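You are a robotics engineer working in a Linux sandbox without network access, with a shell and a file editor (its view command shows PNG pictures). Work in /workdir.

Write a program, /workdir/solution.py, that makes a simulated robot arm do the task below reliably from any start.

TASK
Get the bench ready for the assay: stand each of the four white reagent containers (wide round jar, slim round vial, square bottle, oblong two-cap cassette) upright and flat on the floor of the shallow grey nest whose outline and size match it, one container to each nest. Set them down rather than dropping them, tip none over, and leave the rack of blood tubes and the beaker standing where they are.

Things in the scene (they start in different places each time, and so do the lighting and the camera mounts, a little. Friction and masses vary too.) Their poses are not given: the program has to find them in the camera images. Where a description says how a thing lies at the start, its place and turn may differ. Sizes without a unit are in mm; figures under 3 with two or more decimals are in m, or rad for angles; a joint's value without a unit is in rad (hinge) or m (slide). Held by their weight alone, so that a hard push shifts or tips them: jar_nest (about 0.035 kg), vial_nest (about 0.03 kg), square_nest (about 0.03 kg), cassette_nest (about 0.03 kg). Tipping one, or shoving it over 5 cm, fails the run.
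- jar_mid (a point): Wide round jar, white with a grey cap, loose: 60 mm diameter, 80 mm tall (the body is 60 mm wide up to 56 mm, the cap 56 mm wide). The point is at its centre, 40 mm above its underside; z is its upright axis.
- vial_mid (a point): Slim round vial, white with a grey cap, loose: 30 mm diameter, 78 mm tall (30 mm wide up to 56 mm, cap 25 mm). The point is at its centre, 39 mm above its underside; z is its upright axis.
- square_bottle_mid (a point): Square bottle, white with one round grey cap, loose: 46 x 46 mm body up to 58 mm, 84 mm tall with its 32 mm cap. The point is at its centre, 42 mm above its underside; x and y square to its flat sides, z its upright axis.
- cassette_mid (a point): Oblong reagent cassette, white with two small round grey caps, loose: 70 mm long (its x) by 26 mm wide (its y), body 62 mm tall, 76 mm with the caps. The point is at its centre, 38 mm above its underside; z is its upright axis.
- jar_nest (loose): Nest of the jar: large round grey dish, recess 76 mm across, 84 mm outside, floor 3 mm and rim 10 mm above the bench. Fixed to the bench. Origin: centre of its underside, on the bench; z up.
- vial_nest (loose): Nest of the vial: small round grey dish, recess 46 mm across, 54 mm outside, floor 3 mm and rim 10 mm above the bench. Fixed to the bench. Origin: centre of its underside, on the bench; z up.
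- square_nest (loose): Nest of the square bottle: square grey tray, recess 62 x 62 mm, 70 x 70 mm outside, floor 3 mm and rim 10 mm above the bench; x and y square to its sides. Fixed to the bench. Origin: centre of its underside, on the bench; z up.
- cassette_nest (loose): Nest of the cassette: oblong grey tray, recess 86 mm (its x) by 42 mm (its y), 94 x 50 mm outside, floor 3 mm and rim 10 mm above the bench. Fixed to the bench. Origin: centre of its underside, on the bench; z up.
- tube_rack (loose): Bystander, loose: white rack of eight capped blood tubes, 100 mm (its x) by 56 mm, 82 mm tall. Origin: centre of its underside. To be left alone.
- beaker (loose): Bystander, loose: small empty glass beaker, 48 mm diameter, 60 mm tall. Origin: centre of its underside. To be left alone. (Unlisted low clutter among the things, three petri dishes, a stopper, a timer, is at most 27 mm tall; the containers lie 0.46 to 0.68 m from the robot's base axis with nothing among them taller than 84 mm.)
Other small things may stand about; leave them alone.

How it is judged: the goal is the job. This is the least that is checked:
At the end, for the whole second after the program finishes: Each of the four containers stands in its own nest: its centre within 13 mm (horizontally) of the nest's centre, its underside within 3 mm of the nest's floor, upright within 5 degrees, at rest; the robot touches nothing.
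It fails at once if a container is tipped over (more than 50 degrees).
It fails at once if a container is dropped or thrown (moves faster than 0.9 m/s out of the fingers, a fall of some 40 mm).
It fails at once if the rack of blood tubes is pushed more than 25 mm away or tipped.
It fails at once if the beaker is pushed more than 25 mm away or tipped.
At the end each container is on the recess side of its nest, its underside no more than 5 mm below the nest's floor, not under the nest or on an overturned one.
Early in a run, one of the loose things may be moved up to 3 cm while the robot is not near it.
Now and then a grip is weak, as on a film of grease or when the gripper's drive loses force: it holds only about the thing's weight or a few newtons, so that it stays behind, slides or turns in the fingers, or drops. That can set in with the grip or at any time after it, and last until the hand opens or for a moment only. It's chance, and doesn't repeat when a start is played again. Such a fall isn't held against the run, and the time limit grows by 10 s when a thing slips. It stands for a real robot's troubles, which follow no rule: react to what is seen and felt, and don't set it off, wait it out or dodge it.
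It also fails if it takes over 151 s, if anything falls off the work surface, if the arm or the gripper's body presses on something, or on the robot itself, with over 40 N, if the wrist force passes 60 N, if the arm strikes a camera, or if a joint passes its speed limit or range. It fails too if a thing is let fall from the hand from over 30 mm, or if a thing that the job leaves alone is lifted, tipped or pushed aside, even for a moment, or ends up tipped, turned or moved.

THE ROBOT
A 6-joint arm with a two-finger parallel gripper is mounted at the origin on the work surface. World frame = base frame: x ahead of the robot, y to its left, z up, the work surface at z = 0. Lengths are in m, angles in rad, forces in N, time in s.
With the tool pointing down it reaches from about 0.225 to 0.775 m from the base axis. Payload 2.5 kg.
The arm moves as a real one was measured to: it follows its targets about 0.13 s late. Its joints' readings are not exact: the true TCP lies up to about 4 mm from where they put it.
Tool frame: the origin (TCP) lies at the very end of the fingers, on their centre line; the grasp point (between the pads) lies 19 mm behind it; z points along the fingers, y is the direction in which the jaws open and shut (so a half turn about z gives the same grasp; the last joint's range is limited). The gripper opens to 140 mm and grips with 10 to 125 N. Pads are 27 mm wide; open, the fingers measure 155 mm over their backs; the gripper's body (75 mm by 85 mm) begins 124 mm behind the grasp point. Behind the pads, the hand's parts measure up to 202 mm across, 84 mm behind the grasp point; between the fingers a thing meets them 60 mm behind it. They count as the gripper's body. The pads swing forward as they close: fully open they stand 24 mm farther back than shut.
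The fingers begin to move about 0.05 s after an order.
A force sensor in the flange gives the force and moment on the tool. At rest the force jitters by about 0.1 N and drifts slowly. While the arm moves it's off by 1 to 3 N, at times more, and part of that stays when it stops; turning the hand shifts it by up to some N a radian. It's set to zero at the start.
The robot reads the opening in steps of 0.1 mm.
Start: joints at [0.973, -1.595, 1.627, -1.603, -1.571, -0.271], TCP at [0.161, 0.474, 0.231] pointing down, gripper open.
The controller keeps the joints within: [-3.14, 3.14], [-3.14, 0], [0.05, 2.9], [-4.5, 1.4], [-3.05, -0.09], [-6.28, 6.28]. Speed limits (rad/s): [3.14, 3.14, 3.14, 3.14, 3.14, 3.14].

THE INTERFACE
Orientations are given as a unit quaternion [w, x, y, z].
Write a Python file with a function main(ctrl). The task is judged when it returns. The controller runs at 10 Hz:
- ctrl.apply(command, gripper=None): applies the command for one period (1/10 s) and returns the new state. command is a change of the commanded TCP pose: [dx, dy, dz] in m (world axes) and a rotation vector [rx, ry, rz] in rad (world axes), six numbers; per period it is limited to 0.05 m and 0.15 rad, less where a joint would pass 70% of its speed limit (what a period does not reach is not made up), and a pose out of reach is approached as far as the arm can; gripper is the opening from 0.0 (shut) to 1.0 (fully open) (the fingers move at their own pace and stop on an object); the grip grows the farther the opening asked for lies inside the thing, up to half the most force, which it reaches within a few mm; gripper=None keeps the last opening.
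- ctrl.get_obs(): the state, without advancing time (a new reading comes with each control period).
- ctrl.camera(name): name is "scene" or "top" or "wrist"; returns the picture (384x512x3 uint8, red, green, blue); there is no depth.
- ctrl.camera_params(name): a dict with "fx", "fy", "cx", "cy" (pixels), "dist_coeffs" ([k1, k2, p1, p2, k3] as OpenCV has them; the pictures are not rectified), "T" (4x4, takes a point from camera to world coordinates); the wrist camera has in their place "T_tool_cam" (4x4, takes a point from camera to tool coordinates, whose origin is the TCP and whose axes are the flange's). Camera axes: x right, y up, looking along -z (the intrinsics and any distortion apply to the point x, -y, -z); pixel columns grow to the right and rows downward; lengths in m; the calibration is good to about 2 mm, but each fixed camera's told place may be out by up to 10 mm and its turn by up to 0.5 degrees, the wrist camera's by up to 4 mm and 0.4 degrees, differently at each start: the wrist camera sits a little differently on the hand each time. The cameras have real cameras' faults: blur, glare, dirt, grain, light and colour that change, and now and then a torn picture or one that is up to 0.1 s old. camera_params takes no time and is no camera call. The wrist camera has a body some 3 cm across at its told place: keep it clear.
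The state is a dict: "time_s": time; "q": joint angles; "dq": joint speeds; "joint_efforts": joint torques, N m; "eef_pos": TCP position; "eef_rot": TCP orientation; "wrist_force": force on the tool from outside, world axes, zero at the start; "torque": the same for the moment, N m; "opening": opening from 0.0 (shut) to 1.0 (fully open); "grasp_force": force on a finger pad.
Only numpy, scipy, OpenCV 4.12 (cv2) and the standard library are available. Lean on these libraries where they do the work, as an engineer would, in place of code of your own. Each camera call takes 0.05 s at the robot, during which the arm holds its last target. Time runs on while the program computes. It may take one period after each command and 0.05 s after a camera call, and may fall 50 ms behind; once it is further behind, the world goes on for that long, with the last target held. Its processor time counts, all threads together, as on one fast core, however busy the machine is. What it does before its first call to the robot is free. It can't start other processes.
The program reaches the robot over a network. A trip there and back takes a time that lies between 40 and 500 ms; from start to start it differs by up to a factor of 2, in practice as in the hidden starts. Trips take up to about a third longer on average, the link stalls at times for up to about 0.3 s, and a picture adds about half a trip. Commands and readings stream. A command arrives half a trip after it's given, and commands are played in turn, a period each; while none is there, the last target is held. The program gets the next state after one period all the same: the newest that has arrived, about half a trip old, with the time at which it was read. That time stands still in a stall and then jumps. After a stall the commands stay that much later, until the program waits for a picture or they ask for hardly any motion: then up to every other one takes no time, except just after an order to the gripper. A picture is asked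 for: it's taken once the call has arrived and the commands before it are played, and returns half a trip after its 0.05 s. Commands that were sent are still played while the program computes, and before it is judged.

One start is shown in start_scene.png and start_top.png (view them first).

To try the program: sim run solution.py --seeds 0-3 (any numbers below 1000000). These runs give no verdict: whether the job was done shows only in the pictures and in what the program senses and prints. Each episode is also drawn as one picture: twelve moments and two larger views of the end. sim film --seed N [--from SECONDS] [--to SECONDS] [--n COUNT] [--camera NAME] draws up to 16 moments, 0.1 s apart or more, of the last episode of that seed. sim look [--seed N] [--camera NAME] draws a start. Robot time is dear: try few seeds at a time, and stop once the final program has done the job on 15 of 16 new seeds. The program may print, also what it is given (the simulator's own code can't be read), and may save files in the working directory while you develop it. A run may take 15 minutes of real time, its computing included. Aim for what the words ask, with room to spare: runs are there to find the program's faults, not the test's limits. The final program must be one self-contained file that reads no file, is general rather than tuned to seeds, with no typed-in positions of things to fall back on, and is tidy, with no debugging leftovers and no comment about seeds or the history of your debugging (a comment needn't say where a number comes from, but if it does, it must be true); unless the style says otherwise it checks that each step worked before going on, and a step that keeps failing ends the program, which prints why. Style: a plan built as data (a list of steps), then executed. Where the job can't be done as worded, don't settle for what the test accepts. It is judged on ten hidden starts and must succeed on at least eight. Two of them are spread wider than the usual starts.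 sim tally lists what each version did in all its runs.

View /workdir/start_scene.png

View /workdir/start_top.png

```bash
cd /workdir; ls -la; sim --help; sim run --help; sim look --help; sim film --help; nproc; python3 -c "import cv2,scipy,numpy;print(cv2.__version__,scipy.__version__,numpy.__version__)"
```

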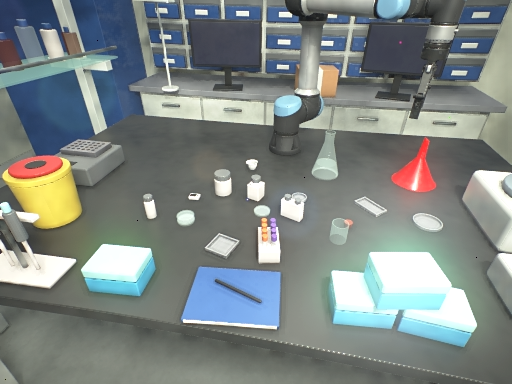

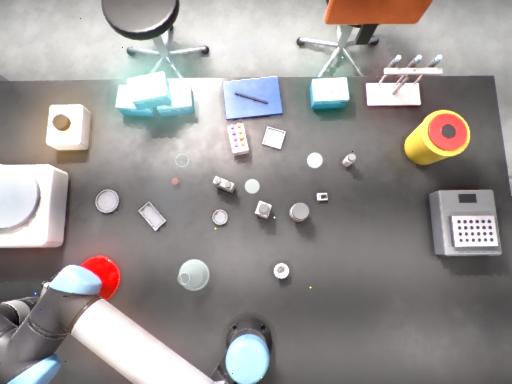

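```text
total 496
drwxr-xr-x  3 agent agent   4096 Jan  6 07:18 .
drwxr-xr-x 23 root  root    4096 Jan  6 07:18 ..
drwxr-xr-x  2 agent agent   4096 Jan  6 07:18 pics
-rw-r--r--  1 agent agent 250105 Jan  1  1970 start_scene.png
-rw-r--r--  1 agent agent 238528 Jan  1  1970 start_top.png
usage: sim [-h] {run,look,film,tally} ...

positional arguments:
  {run,look,film,tally}

options:
  -h, --help            show this help message and exit
usage: sim run [-h] [--seeds SEEDS] [--film] program

positional arguments:
  program

options:
  -h, --help     show this help message and exit
  --seeds SEEDS
  --film
usage: sim look [-h] [--seed SEED] [--camera CAMERA]

options:
  -h, --help       show this help message and exit
  --seed SEED
  --camera CAMERA
usage: sim film [-h] [--seed SEED] [--from START] [--to STOP] [--n N]
                [--camera CAMERA]

options:
  -h, --help       show this help message and exit
  --seed SEED
  --from START
  --to STOP
  --n N
  --camera CAMERA
4
4.12.0 1.16.1 2.3.5
```

```bash
cd /workdir; for s in 1 2 3 4 5 6; do sim look --seed $s --camera top; done; sim look --seed 1 --camera wrist; sim look --seed 1 --camera scene; ls pics; sim tally
```

```text
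picture: /workdir/pics/look_1.png
picture: /workdir/pics/look_2.png
picture: /workdir/pics/look_3.png
picture: /workdir/pics/look_4.png
picture: /workdir/pics/look_5.png
picture: /workdir/pics/look_6.png
picture: /workdir/pics/look_7.png
picture: /workdir/pics/look_8.png
look_1.png
look_2.png
look_3.png
look_4.png
look_5.png
look_6.png
look_7.png
look_8.png
no runs yet
```

```bash
cd /workdir; python3 -c "
import cv2,numpy as np
I=[cv2.imread(f'pics/look_{i}.png') for i in range(1,9)]
print([i.shape for i in I])
cv2.imwrite('m.png',np.vstack([np.hstack(I[:3]),np.hstack(I[3:6]),np.hstack(I[6:]+[I[0]*0])]))"
```

View /workdir/m.png

```text
[(384, 512, 3), (384, 512, 3), (384, 512, 3), (384, 512, 3), (384, 512, 3), (384, 512, 3), (384, 512, 3), (384, 512, 3)]
```

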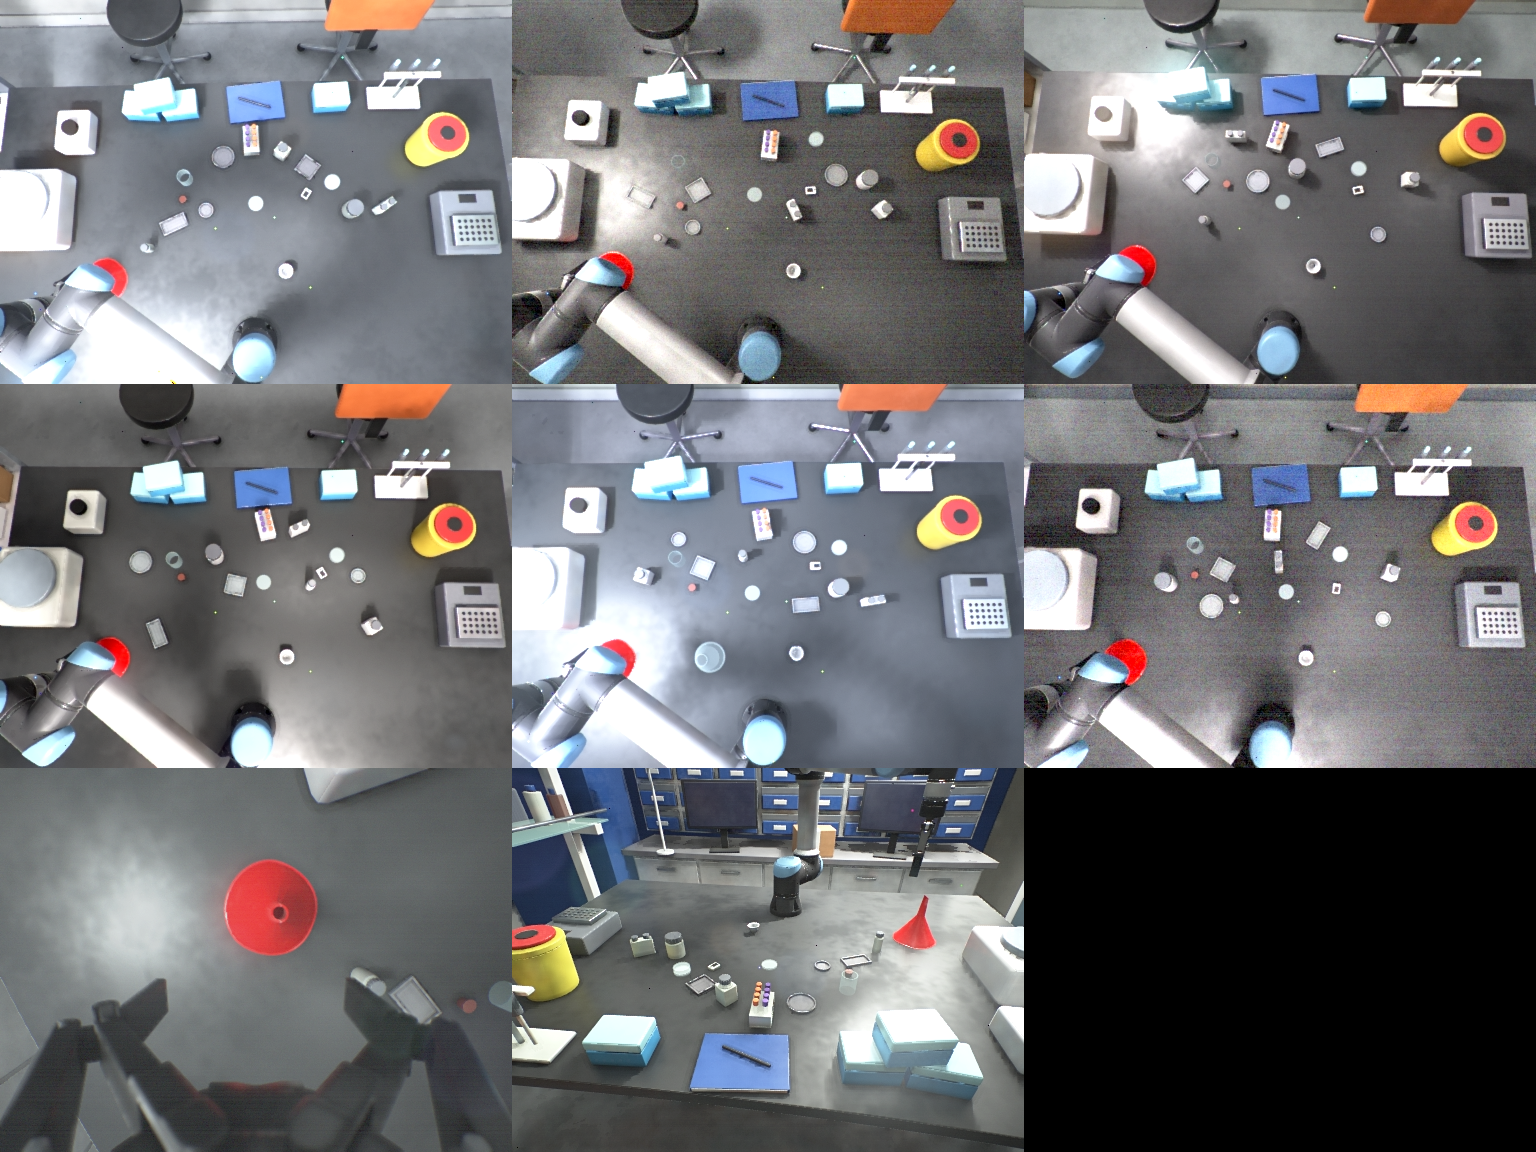

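```bash
mkdir -p /workdir/dev/data; cd /workdir; cat > dev/collect.py <<'E'
import numpy as np, pickle, time, os
from scipy.spatial.transform import Rotation as Ro
def rot(q): return Ro.from_quat([q[1],q[2],q[3],q[0]])
def main(ctrl):
    D={'par':{n:ctrl.camera_params(n) for n in('top','scene','wrist')},'shots':[],'log':[]}
    np.set_printoptions(precision=4,suppress=True)
    print(D['par']); o=ctrl.get_obs(); print(o); print(rot(o['eef_rot']).as_matrix())
    def shot(n):
        t=ctrl.get_obs()['time_s'];im=ctrl.camera(n);D['shots'].append((n,im,ctrl.get_obs()));print(n,t,ctrl.get_obs()['time_s'])
    for n in('top','top','scene','wrist'): shot(n)
    p=np.array(o['eef_pos']);R=rot(o['eef_rot']);R0=R
    def go(p1,R1):
        nonlocal p,R
        d=p1-p;r=(R1*R.inv()).as_rotvec()
        n=int(max(np.linalg.norm(d)/.02,np.linalg.norm(r)/.08,3))+1
        s=np.diff((1-np.cos(np.linspace(0,np.pi,n+1)))/2)
        for k in s: D['log'].append(ctrl.apply(np.r_[d*k,r*k]))
        for k in range(5): D['log'].append(ctrl.apply(np.zeros(6)))
        p,R=p1,R1
    a0=np.arctan2(p[1],p[0])
    for a in np.radians([45,22,0,-22,-45]):
        go(np.array([.55*np.cos(a),.55*np.sin(a),.24]),Ro.from_rotvec([0,0,a-a0])*R0)
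        shot('wrist');print(ctrl.get_obs()['eef_pos']-p,ctrl.get_obs()['q'])
    pickle.dump(D,open('dev/data/c%d.pkl'%len(os.listdir('dev/data')),'wb'))
E
sim run dev/collect.py --seeds 0; ls dev/data
```

```text
seed 0: ran (11.09 s)
  peaks (forces smoothed over 0.04 s; joint_speed as a share of its limit): {'wrist_N': 1.15, 'joint_speed': 0.18}
  printed:
    {'top': {'fx': 347.368, 'fy': 346.91200000000003, 'cx': 255.436, 'cy': 190.284, 'dist_coeffs': array([-0.0513,  0.063 , -0.0003,  0.0013, -0.0217]), 'T': array([[-0.0101,  0.9834, -0.1809,  0.2929],
           [-0.9999, -0.0097,  0.0031, -0.0167],
           [ 0.0013,  0.1809,  0.9835,  1.2185],
           [ 0.    ,  0.    ,  0.    ,  1.    ]])}, 'scene': {'fx': 302.16, 'fy': 302.16, 'cx': 261.26, 'cy': 190.7, 'dist_coeffs': array([0.0532, 0.    , 0.    , 0.    , 0.    ]), 'T': array([[-0.1583, -0.5611,  0.8125,  1.3036],
           [ 0.9873, -0.0982,  0.1246,  0.1203],
           [ 0.0098,  0.8219,  0.5695,  0.6241],
           [ 0.    ,  0.    ,  0.    ,  1.    ]])}, 'wrist': {'fx': 266.9866666666667, 'fy': 270.7733333333333, 'cx': 255.5, 'cy': 191.5, 'dist_coeffs': array([-0.0428, -0.001 ,  0.    ,  0.    ,  0.    ]), 'T_tool_cam': array([[ 0.    ,  0.9789,  0.2045,  0.0679],
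           [ 1.    , -0.0001,  0.0001, -0.0016],
           [ 0.0001,  0.2045, -0.9789, -0.223 ],
           [ 0.    ,  0.    ,  0.    ,  1.    ]])}}
    {'time_s': 0.0, 'q': array([ 0.9727, -1.5945,  1.6273, -1.6035, -1.5708, -0.2714]), 'dq': array([ 0.0019, -0.0011, -0.0038, -0.0021, -0.0032,  0.0001]), 'joint_efforts': array([  0.0557, -22.4037, -23.6844,  -2.7033,  -0.0205,   0.0269]), 'eef_pos': array([0.1605, 0.4735, 0.2312]), 'eef_rot': array([ 0.    ,  0.8127,  0.5827, -0.    ]), 'wrist_force': array([0., 0., 0.]), 'torque': array([-0.0001, -0.0009,  0.0006]), 'grasp_force': 0.0, 'opening': 0.9999428571428571}
    [[ 0.321   0.9471 -0.    ]
     [ 0.9471 -0.321  -0.    ]
     [-0.0001 -0.     -1.    ]]
    top 0.0 0.1333
    top 0.1333 0.2667
    scene 0.2667 0.4917
    wrist 0.4917 0.65
    wrist 2.4583 2.625
    [0. 0. 0.] [ 0.5393 -1.4732  1.4784 -1.5761 -1.5708 -0.2461]
    wrist 4.2333 4.4083
    [0. 0. 0.] [ 0.1379 -1.4731  1.4784 -1.5762 -1.5708 -0.2461]
    wrist 6.0083 6.1833
    [0. 0. 0.] [-0.2461 -1.4731  1.4785 -1.5761 -1.5708 -0.246 ]
    wrist 7.7833 7.9583
    [-0.  0. -0.] [-0.63   -1.4731  1.4785 -1.5761 -1.5708 -0.2461]
    wrist 9.5583 9.75
    [0. 0. 0.] [-1.0314 -1.4732  1.4785 -1.5761 -1.5708 -0.2461]
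seed 0 drawn, picture: /workdir/pics/film_1_0.png
1 run
c0.pkl
```

```bash
cd /workdir; python3 -c "
import cv2,numpy as np,pickle
D=pickle.load(open('dev/data/c0.pkl','rb'))
I=[cv2.resize(s[1][...,::-1],None,fx=1.5,fy=1.5,interpolation=cv2.INTER_CUBIC) for s in D['shots']]
cv2.imwrite('m.png',np.vstack([np.hstack([I[0],I[4]]),np.hstack(I[5:7]),np.hstack(I[7:9])]))
for o in D['log'][:40]:print(o['time_s'],o['eef_pos'].round(4),o['wrist_force'].round(2))"
```

View /workdir/m.png

```text
0.7167 [0.1605 0.4736 0.2312] [-0.01 -0.03  0.02]
0.8417 [0.161  0.4733 0.2312] [-0.42 -0.12  0.23]
0.95 [0.165  0.4719 0.2314] [-1.52 -0.43 -0.61]
1.05 [0.1743 0.4685 0.2318] [-1.2   0.7  -0.44]
1.1583 [0.1906 0.4626 0.2324] [-0.64  0.55  0.13]
1.25 [0.2089 0.456  0.2331] [-1.06  0.1   0.25]
1.3583 [0.2347 0.4466 0.2341] [-0.45  3.   -1.63]
1.4417 [0.2553 0.439  0.2349] [ 0.65 -1.34 -0.32]
1.55 [0.2835 0.4286 0.236 ] [ 0.39  1.23 -0.15]
1.65 [0.3098 0.4188 0.237 ] [1.91 1.24 0.29]
1.7583 [0.3361 0.409  0.238 ] [ 1.14  0.46 -1.77]
1.8583 [0.3567 0.4012 0.2388] [ 2.98 -1.67 -0.56]
1.95 [0.3715 0.3956 0.2393] [ 3.74 -0.26 -1.09]
2.05 [0.3821 0.3915 0.2397] [ 3.67 -0.94 -0.36]
2.1583 [0.3873 0.3895 0.2399] [ 1.91 -0.27 -1.15]
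2.2583 [0.3886 0.389  0.24  ] [ 1.25 -0.33 -0.37]
2.35 [0.3888 0.3889 0.24  ] [ 1.15 -0.48 -0.5 ]
2.4583 [0.3889 0.3889 0.24  ] [ 1.21 -0.33 -0.72]
2.725 [0.3889 0.3889 0.24  ] [ 1.02 -0.37 -1.  ]
2.8333 [0.3894 0.3881 0.24  ] [ 1.38 -0.02 -0.34]
2.9333 [0.3923 0.3839 0.24  ] [ 2.15  1.06 -0.15]
3.0333 [0.3991 0.3738 0.24  ] [ 2.61 -0.32  1.2 ]
3.1333 [0.4098 0.3578 0.24  ] [ 1.53 -0.55 -0.26]
3.2333 [0.4238 0.337  0.2401] [ 3.12 -1.28 -1.26]
3.325 [0.4385 0.315  0.24  ] [ 4.04 -2.65 -0.97]
3.425 [0.4553 0.2898 0.24  ] [ 1.77 -1.7   0.57]
3.5167 [0.4702 0.2672 0.24  ] [ 3.8  -1.07 -1.55]
3.6333 [0.4871 0.2415 0.2401] [ 2.56 -2.64 -2.36]
3.7333 [0.4982 0.2242 0.24  ] [ 3.65 -2.32 -0.6 ]
3.825 [0.5051 0.2136 0.24  ] [ 4.8  -3.08 -0.21]
3.925 [0.5086 0.2081 0.2399] [ 2.89 -2.04 -0.58]
4.0333 [0.5097 0.2064 0.24  ] [ 2.76 -1.39  0.06]
4.125 [0.5099 0.2062 0.24  ] [ 3.12 -1.72 -0.23]
4.2333 [0.51   0.2061 0.24  ] [ 3.31 -1.5  -0.29]
4.5167 [0.51  0.206 0.24 ] [ 3.12 -1.42 -0.49]
4.6083 [0.5101 0.2052 0.24  ] [ 2.74 -1.06 -0.31]
4.7167 [0.5112 0.1997 0.24  ] [ 3.13 -1.87  0.16]
4.8083 [0.5133 0.189  0.24  ] [ 3.16 -2.41 -0.44]
4.9167 [0.5174 0.1691 0.2401] [ 4.62 -1.69  0.13]
5.0083 [0.5218 0.1473 0.2401] [ 4.98 -2.95 -0.31]
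```

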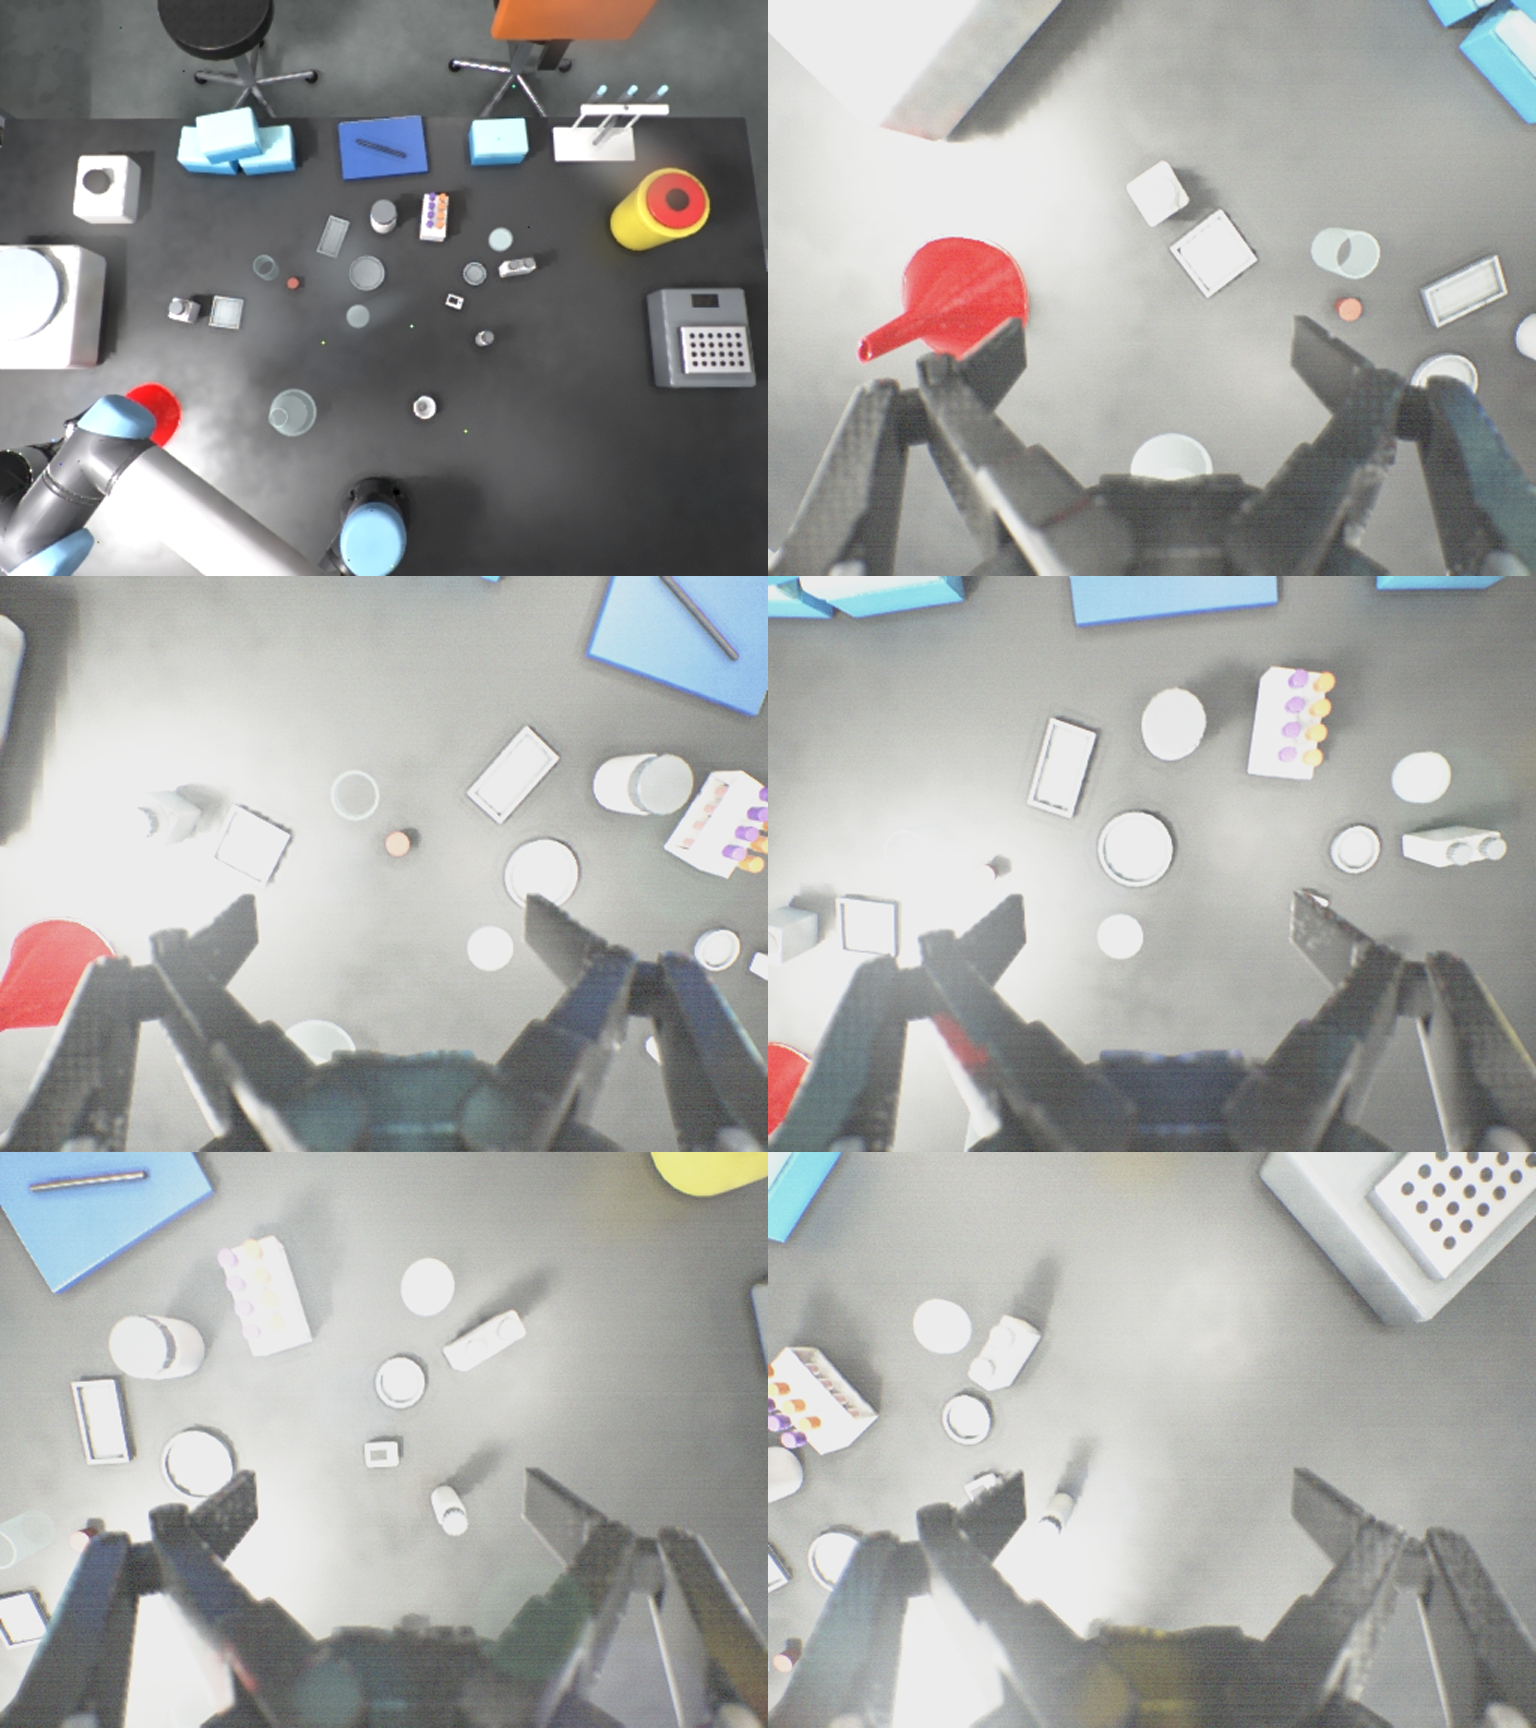

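```bash
cd /workdir; python3 - <<'E'
s=open('dev/collect.py').read()
s=s.replace("print(D['par']); o=ctrl.get_obs(); print(o); print(rot(o['eef_rot']).as_matrix())","o=ctrl.get_obs()")
s=s.replace(";print(n,t,ctrl.get_obs()['time_s'])",";D.setdefault('dt',[]).append(round(ctrl.get_obs()['time_s']-t,2))")
s=s.replace("('top','top','scene','wrist')","('top','top','top','scene','scene','scene','wrist')")
s=s.replace("/.02,np.linalg.norm(r)/.08","/.028,np.linalg.norm(r)/.09").replace("range(5)","range(3)")
a=s.index("    for a in np.radians");b=s.index("    pickle.dump")
s=s[:a]+'''    for a,r,t in [(48,.49,0),(24,.49,0),(0,.49,0),(-24,.49,0),(-48,.49,0),(-42,.57,90),(-32,.65,175),(0,.65,175),(32,.65,175)]:
        a=np.radians(a)
        go(np.array([r*np.cos(a),r*np.sin(a),.23]),Ro.from_rotvec([0,0,a-a0+np.radians(t)])*R0)
        shot('wrist')
    print(D['dt'],ctrl.get_obs()['q'])
'''+s[b:]
open('dev/collect.py','w').write(s)
E
sim run dev/collect.py --seeds 1-5; ls dev/data
```

```text
seed 1: ran (16.51 s)
  peaks (forces smoothed over 0.04 s; joint_speed as a share of its limit): {'wrist_N': 2.07, 'joint_speed': 0.4}
  printed:
    [0.1, 0.13, 0.12, 0.12, 0.12, 0.12, 0.12, 0.17, 0.13, 0.13, 0.13, 0.12, 0.13, 0.13, 0.13, 0.13] [ 0.3508 -1.2247  1.1964 -1.5425 -1.5708 -3.2619]
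seed 2: ran (16.74 s)
  peaks (forces smoothed over 0.04 s; joint_speed as a share of its limit): {'wrist_N': 1.8, 'joint_speed': 0.4}
  printed:
    [0.22, 0.14, 0.12, 0.14, 0.13, 0.13, 0.13, 0.12, 0.16, 0.15, 0.13, 0.15, 0.13, 0.18, 0.14, 0.14] [ 0.3508 -1.2246  1.1963 -1.5424 -1.5708 -3.2619]
seed 3: ran (16.91 s)
  peaks (forces smoothed over 0.04 s; joint_speed as a share of its limit): {'wrist_N': 1.8, 'joint_speed': 0.4}
  printed:
    [0.11, 0.15, 0.13, 0.15, 0.16, 0.14, 0.13, 0.14, 0.15, 0.15, 0.15, 0.16, 0.19, 0.16, 0.16, 0.21] [ 0.3507 -1.2247  1.1964 -1.5426 -1.5708 -3.2619]
seed 4: ran (16.62 s)
  peaks (forces smoothed over 0.04 s; joint_speed as a share of its limit): {'wrist_N': 2.98, 'joint_speed': 0.4}
  printed:
    [0.1, 0.12, 0.13, 0.12, 0.12, 0.13, 0.12, 0.18, 0.13, 0.2, 0.13, 0.14, 0.13, 0.12, 0.13, 0.13] [ 0.3508 -1.2246  1.1963 -1.5425 -1.5708 -3.2619]
seed 5: ran (16.92 s)
  peaks (forces smoothed over 0.04 s; joint_speed as a share of its limit): {'wrist_N': 1.81, 'joint_speed': 0.4}
  printed:
    [0.12, 0.35, 0.14, 0.12, 0.14, 0.12, 0.14, 0.15, 0.14, 0.15, 0.15, 0.15, 0.15, 0.15, 0.13, 0.17] [ 0.3508 -1.2247  1.1965 -1.5426 -1.5708 -3.262 ]
seed 1 drawn, picture: /workdir/pics/film_6_1.png
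seed 2 drawn, picture: /workdir/pics/film_6_2.png
seed 3 drawn, picture: /workdir/pics/film_6_3.png
seed 4 drawn, picture: /workdir/pics/film_6_4.png
seed 5 drawn, picture: /workdir/pics/film_6_5.png
5 run
c0.pkl
c1.pkl
c2.pkl
c3.pkl
c4.pkl
c5.pkl
```

```bash
cd /workdir; python3 -c "
import cv2,numpy as np,pickle
for k in (2,3):
  D=pickle.load(open(f'dev/data/c{k}.pkl','rb'))
  I=[s[1][...,::-1] for s in D['shots']]
  I=[I[0],I[3]]+I[6:]
  cv2.imwrite(f'm{k}.png',np.vstack([np.hstack(I[i:i+3]) for i in (0,3,6,9)]))
R=[]
for k in range(1,6):
  D=pickle.load(open(f'dev/data/c{k}.pkl','rb'));print(D['par']['wrist']['T_tool_cam'][:3].round(4).ravel())
  I=[s[1][...,::-1] for s in D['shots']]
  R.append(np.hstack([cv2.resize(np.median(I[i:i+3],0).astype('uint8')[a:a+150,90:420],None,fx=2.4,fy=2.4,interpolation=cv2.INTER_CUBIC) for i,a in((0,110),(3,140))]))
cv2.imwrite('m.png',np.vstack(R))
"
```

View /workdir/m2.png

View /workdir/m3.png

View /workdir/m.png

```text
[ 0.000e+00  9.789e-01  2.045e-01  6.790e-02  1.000e+00 -1.000e-04
  1.000e-04 -1.600e-03  1.000e-04  2.045e-01 -9.789e-01 -2.230e-01]
[ 0.000e+00  9.789e-01  2.045e-01  6.790e-02  1.000e+00 -1.000e-04
  1.000e-04 -1.600e-03  1.000e-04  2.045e-01 -9.789e-01 -2.230e-01]
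[ 0.000e+00  9.789e-01  2.045e-01  6.790e-02  1.000e+00 -1.000e-04
  1.000e-04 -1.600e-03  1.000e-04  2.045e-01 -9.789e-01 -2.230e-01]
[ 0.000e+00  9.789e-01  2.045e-01  6.790e-02  1.000e+00 -1.000e-04
  1.000e-04 -1.700e-03  1.000e-04  2.045e-01 -9.789e-01 -2.230e-01]
[ 0.000e+00  9.789e-01  2.045e-01  6.790e-02  1.000e+00 -1.000e-04
  1.000e-04 -1.700e-03  1.000e-04  2.045e-01 -9.789e-01 -2.230e-01]
```

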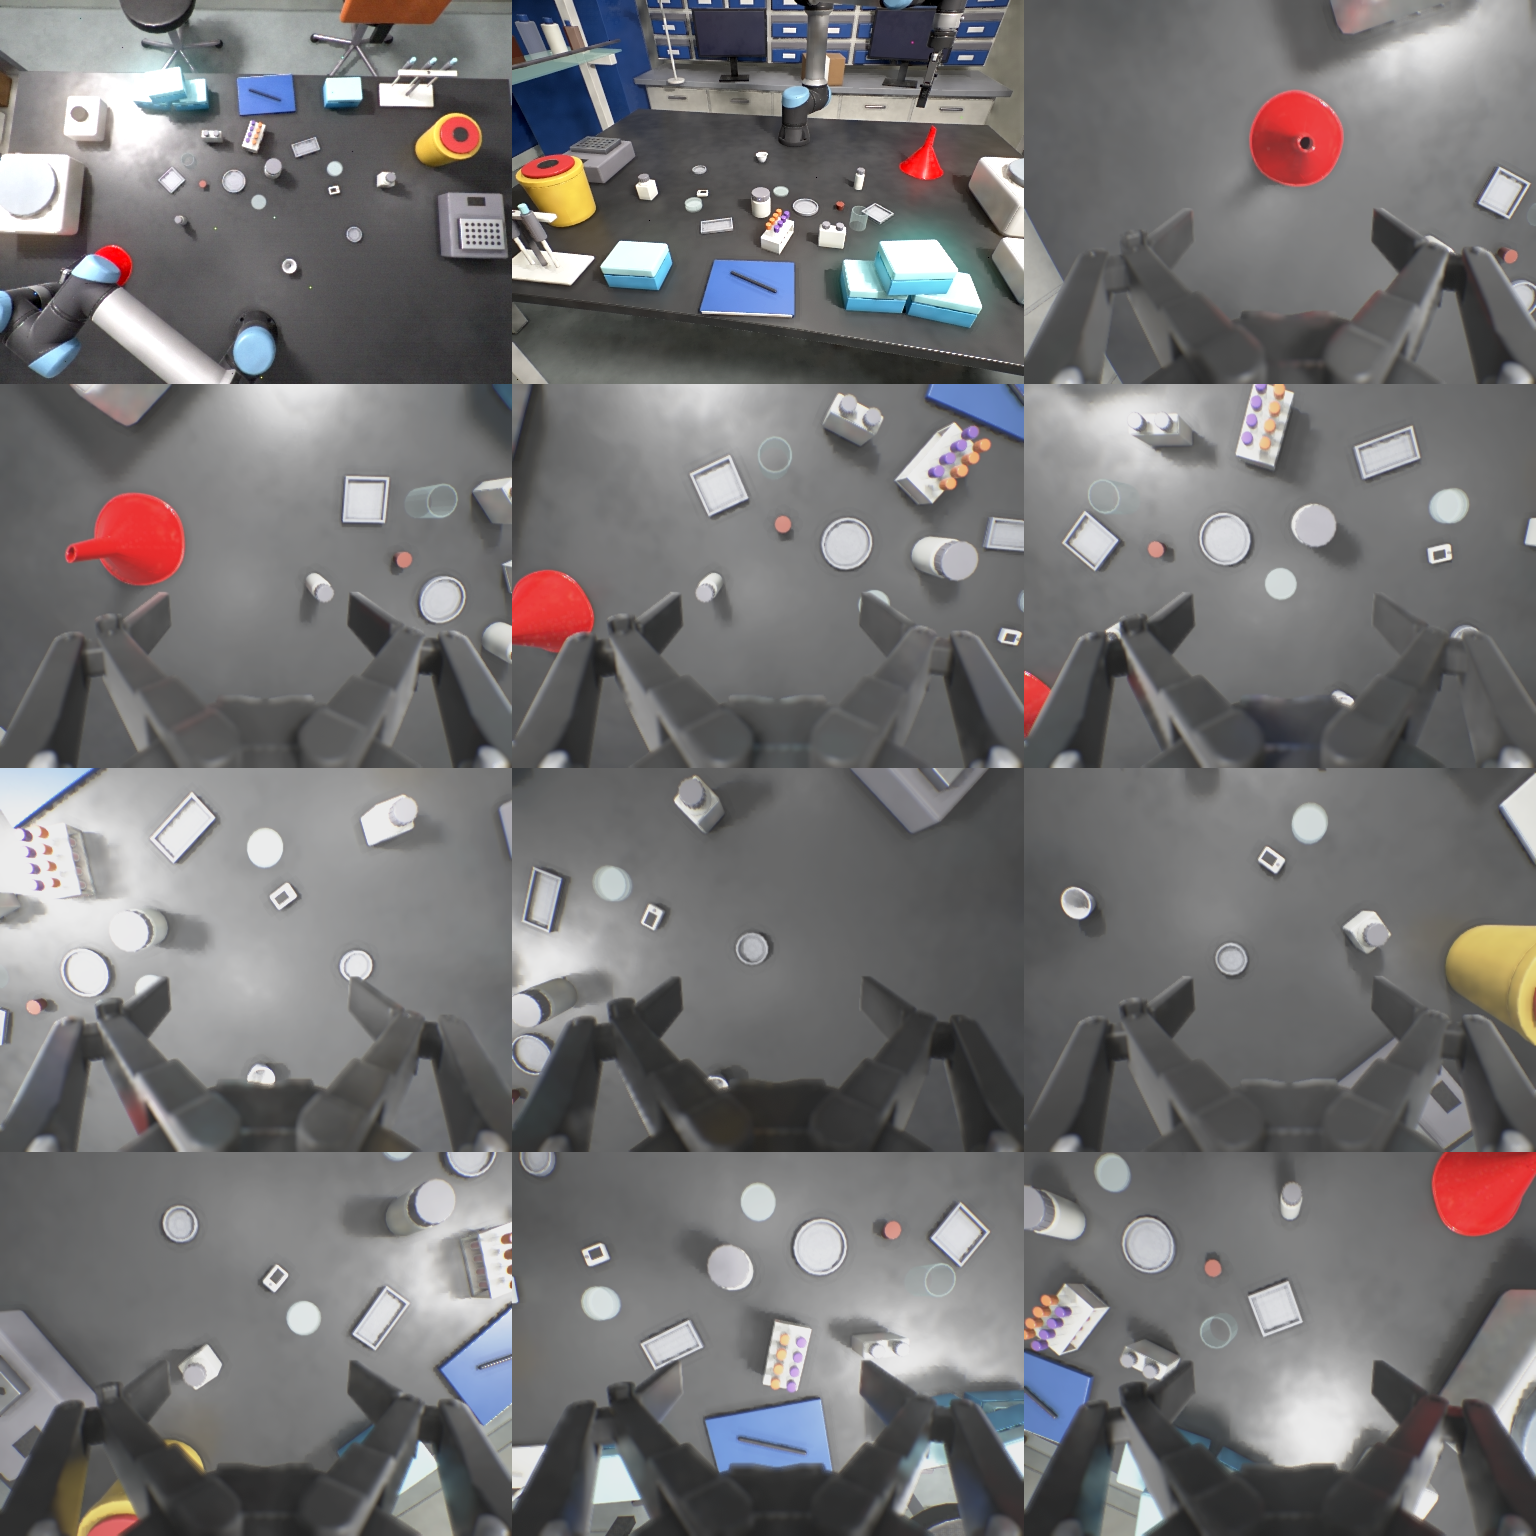

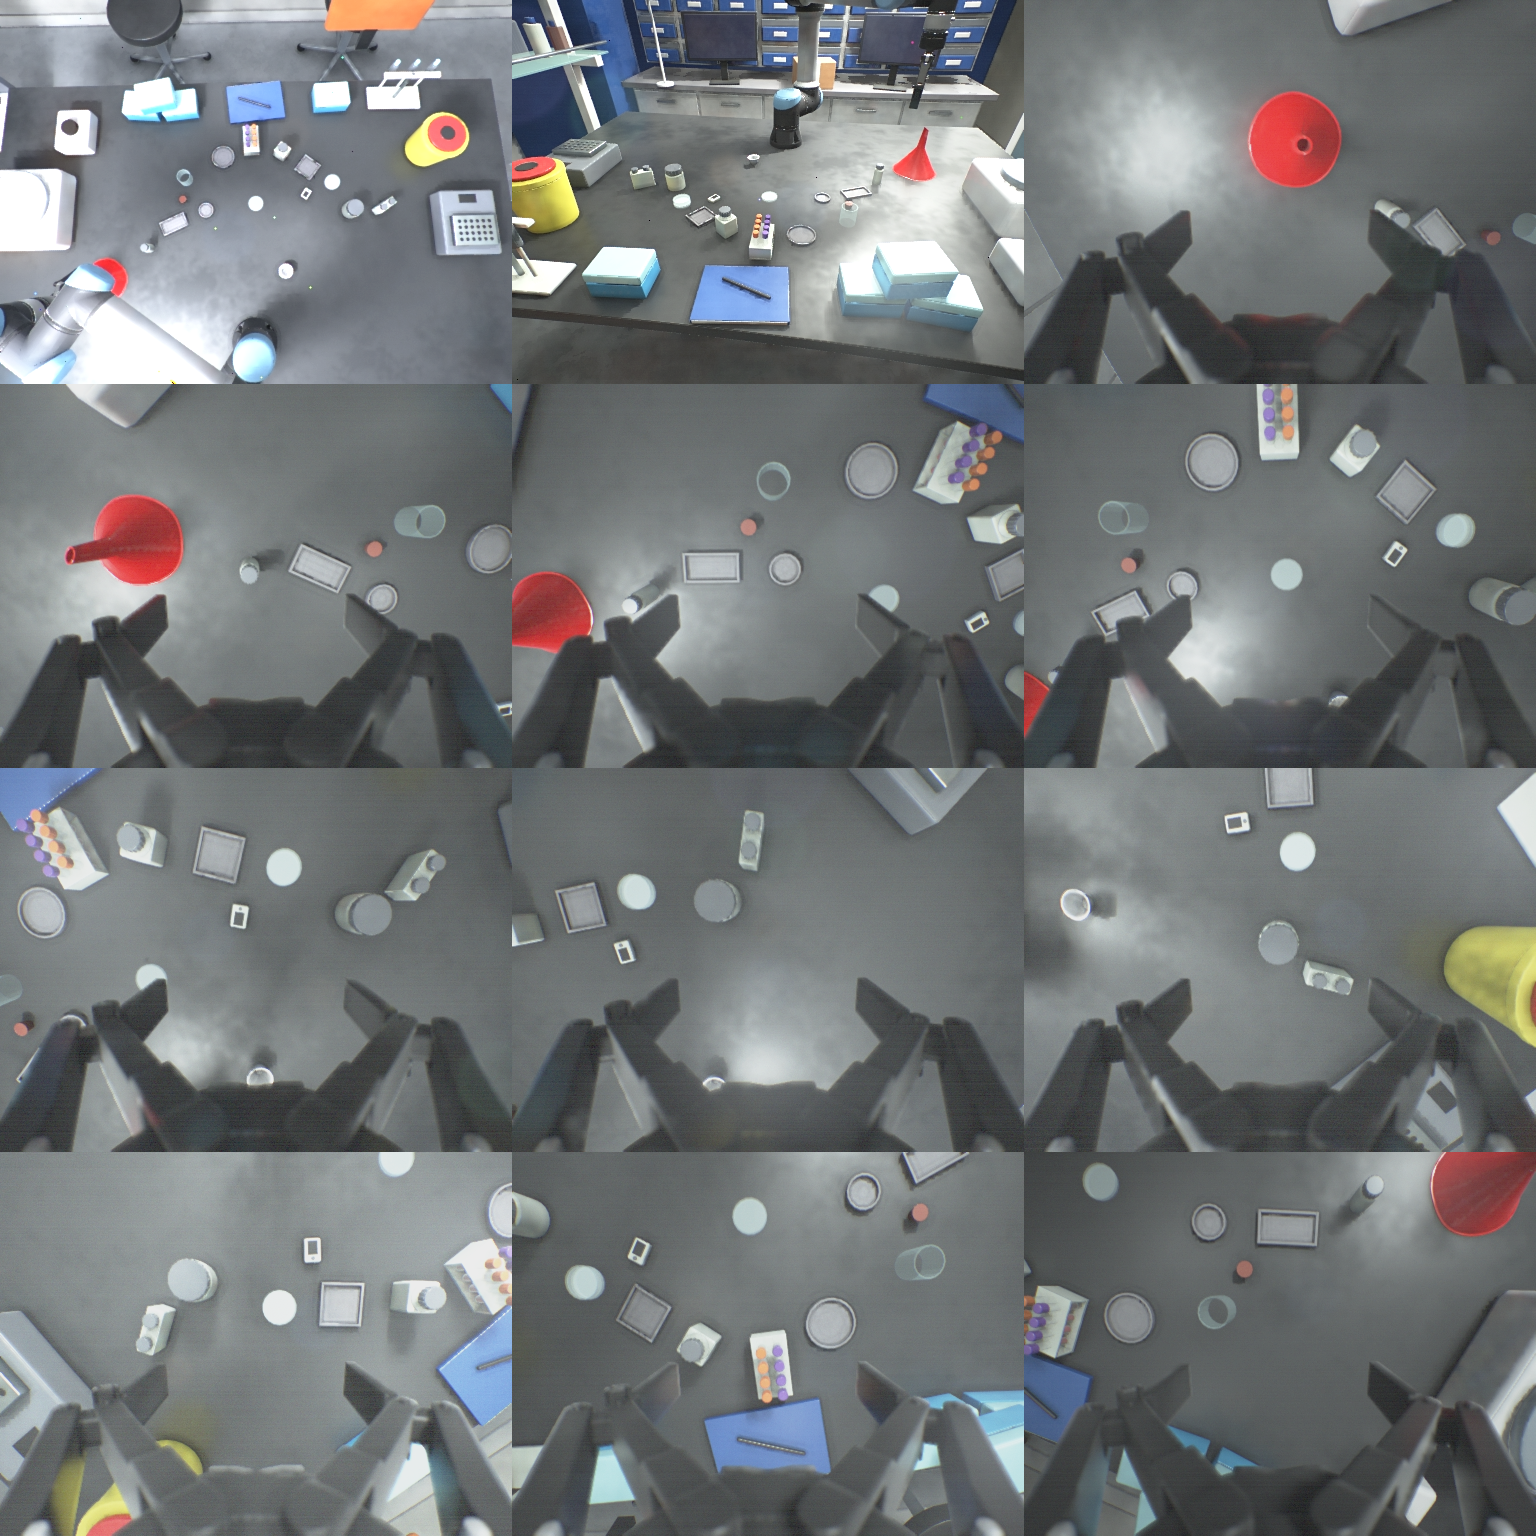

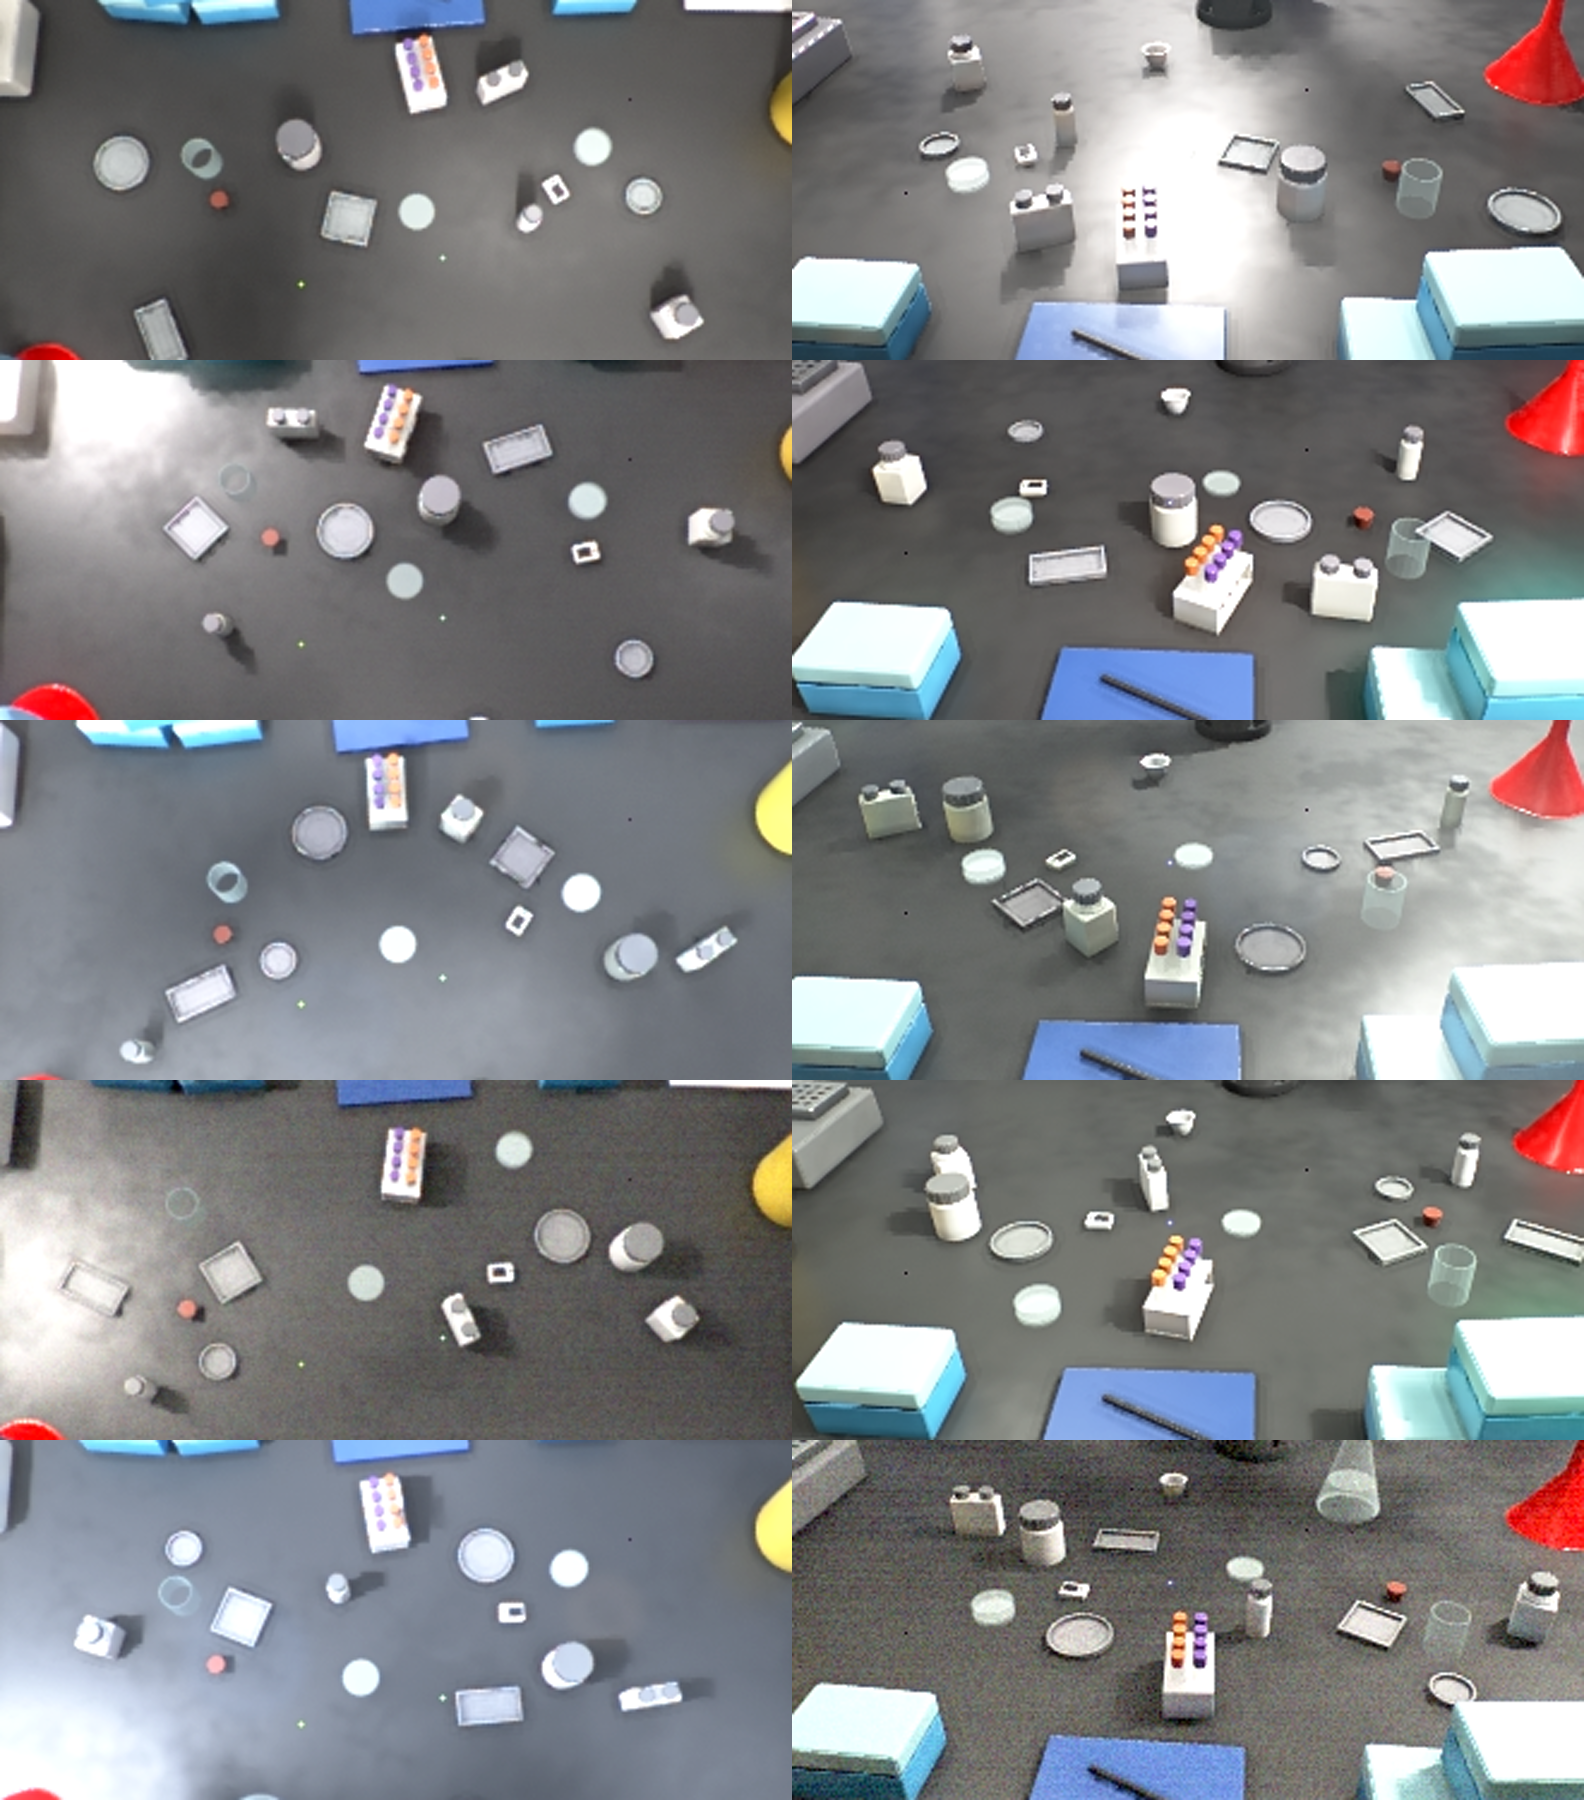

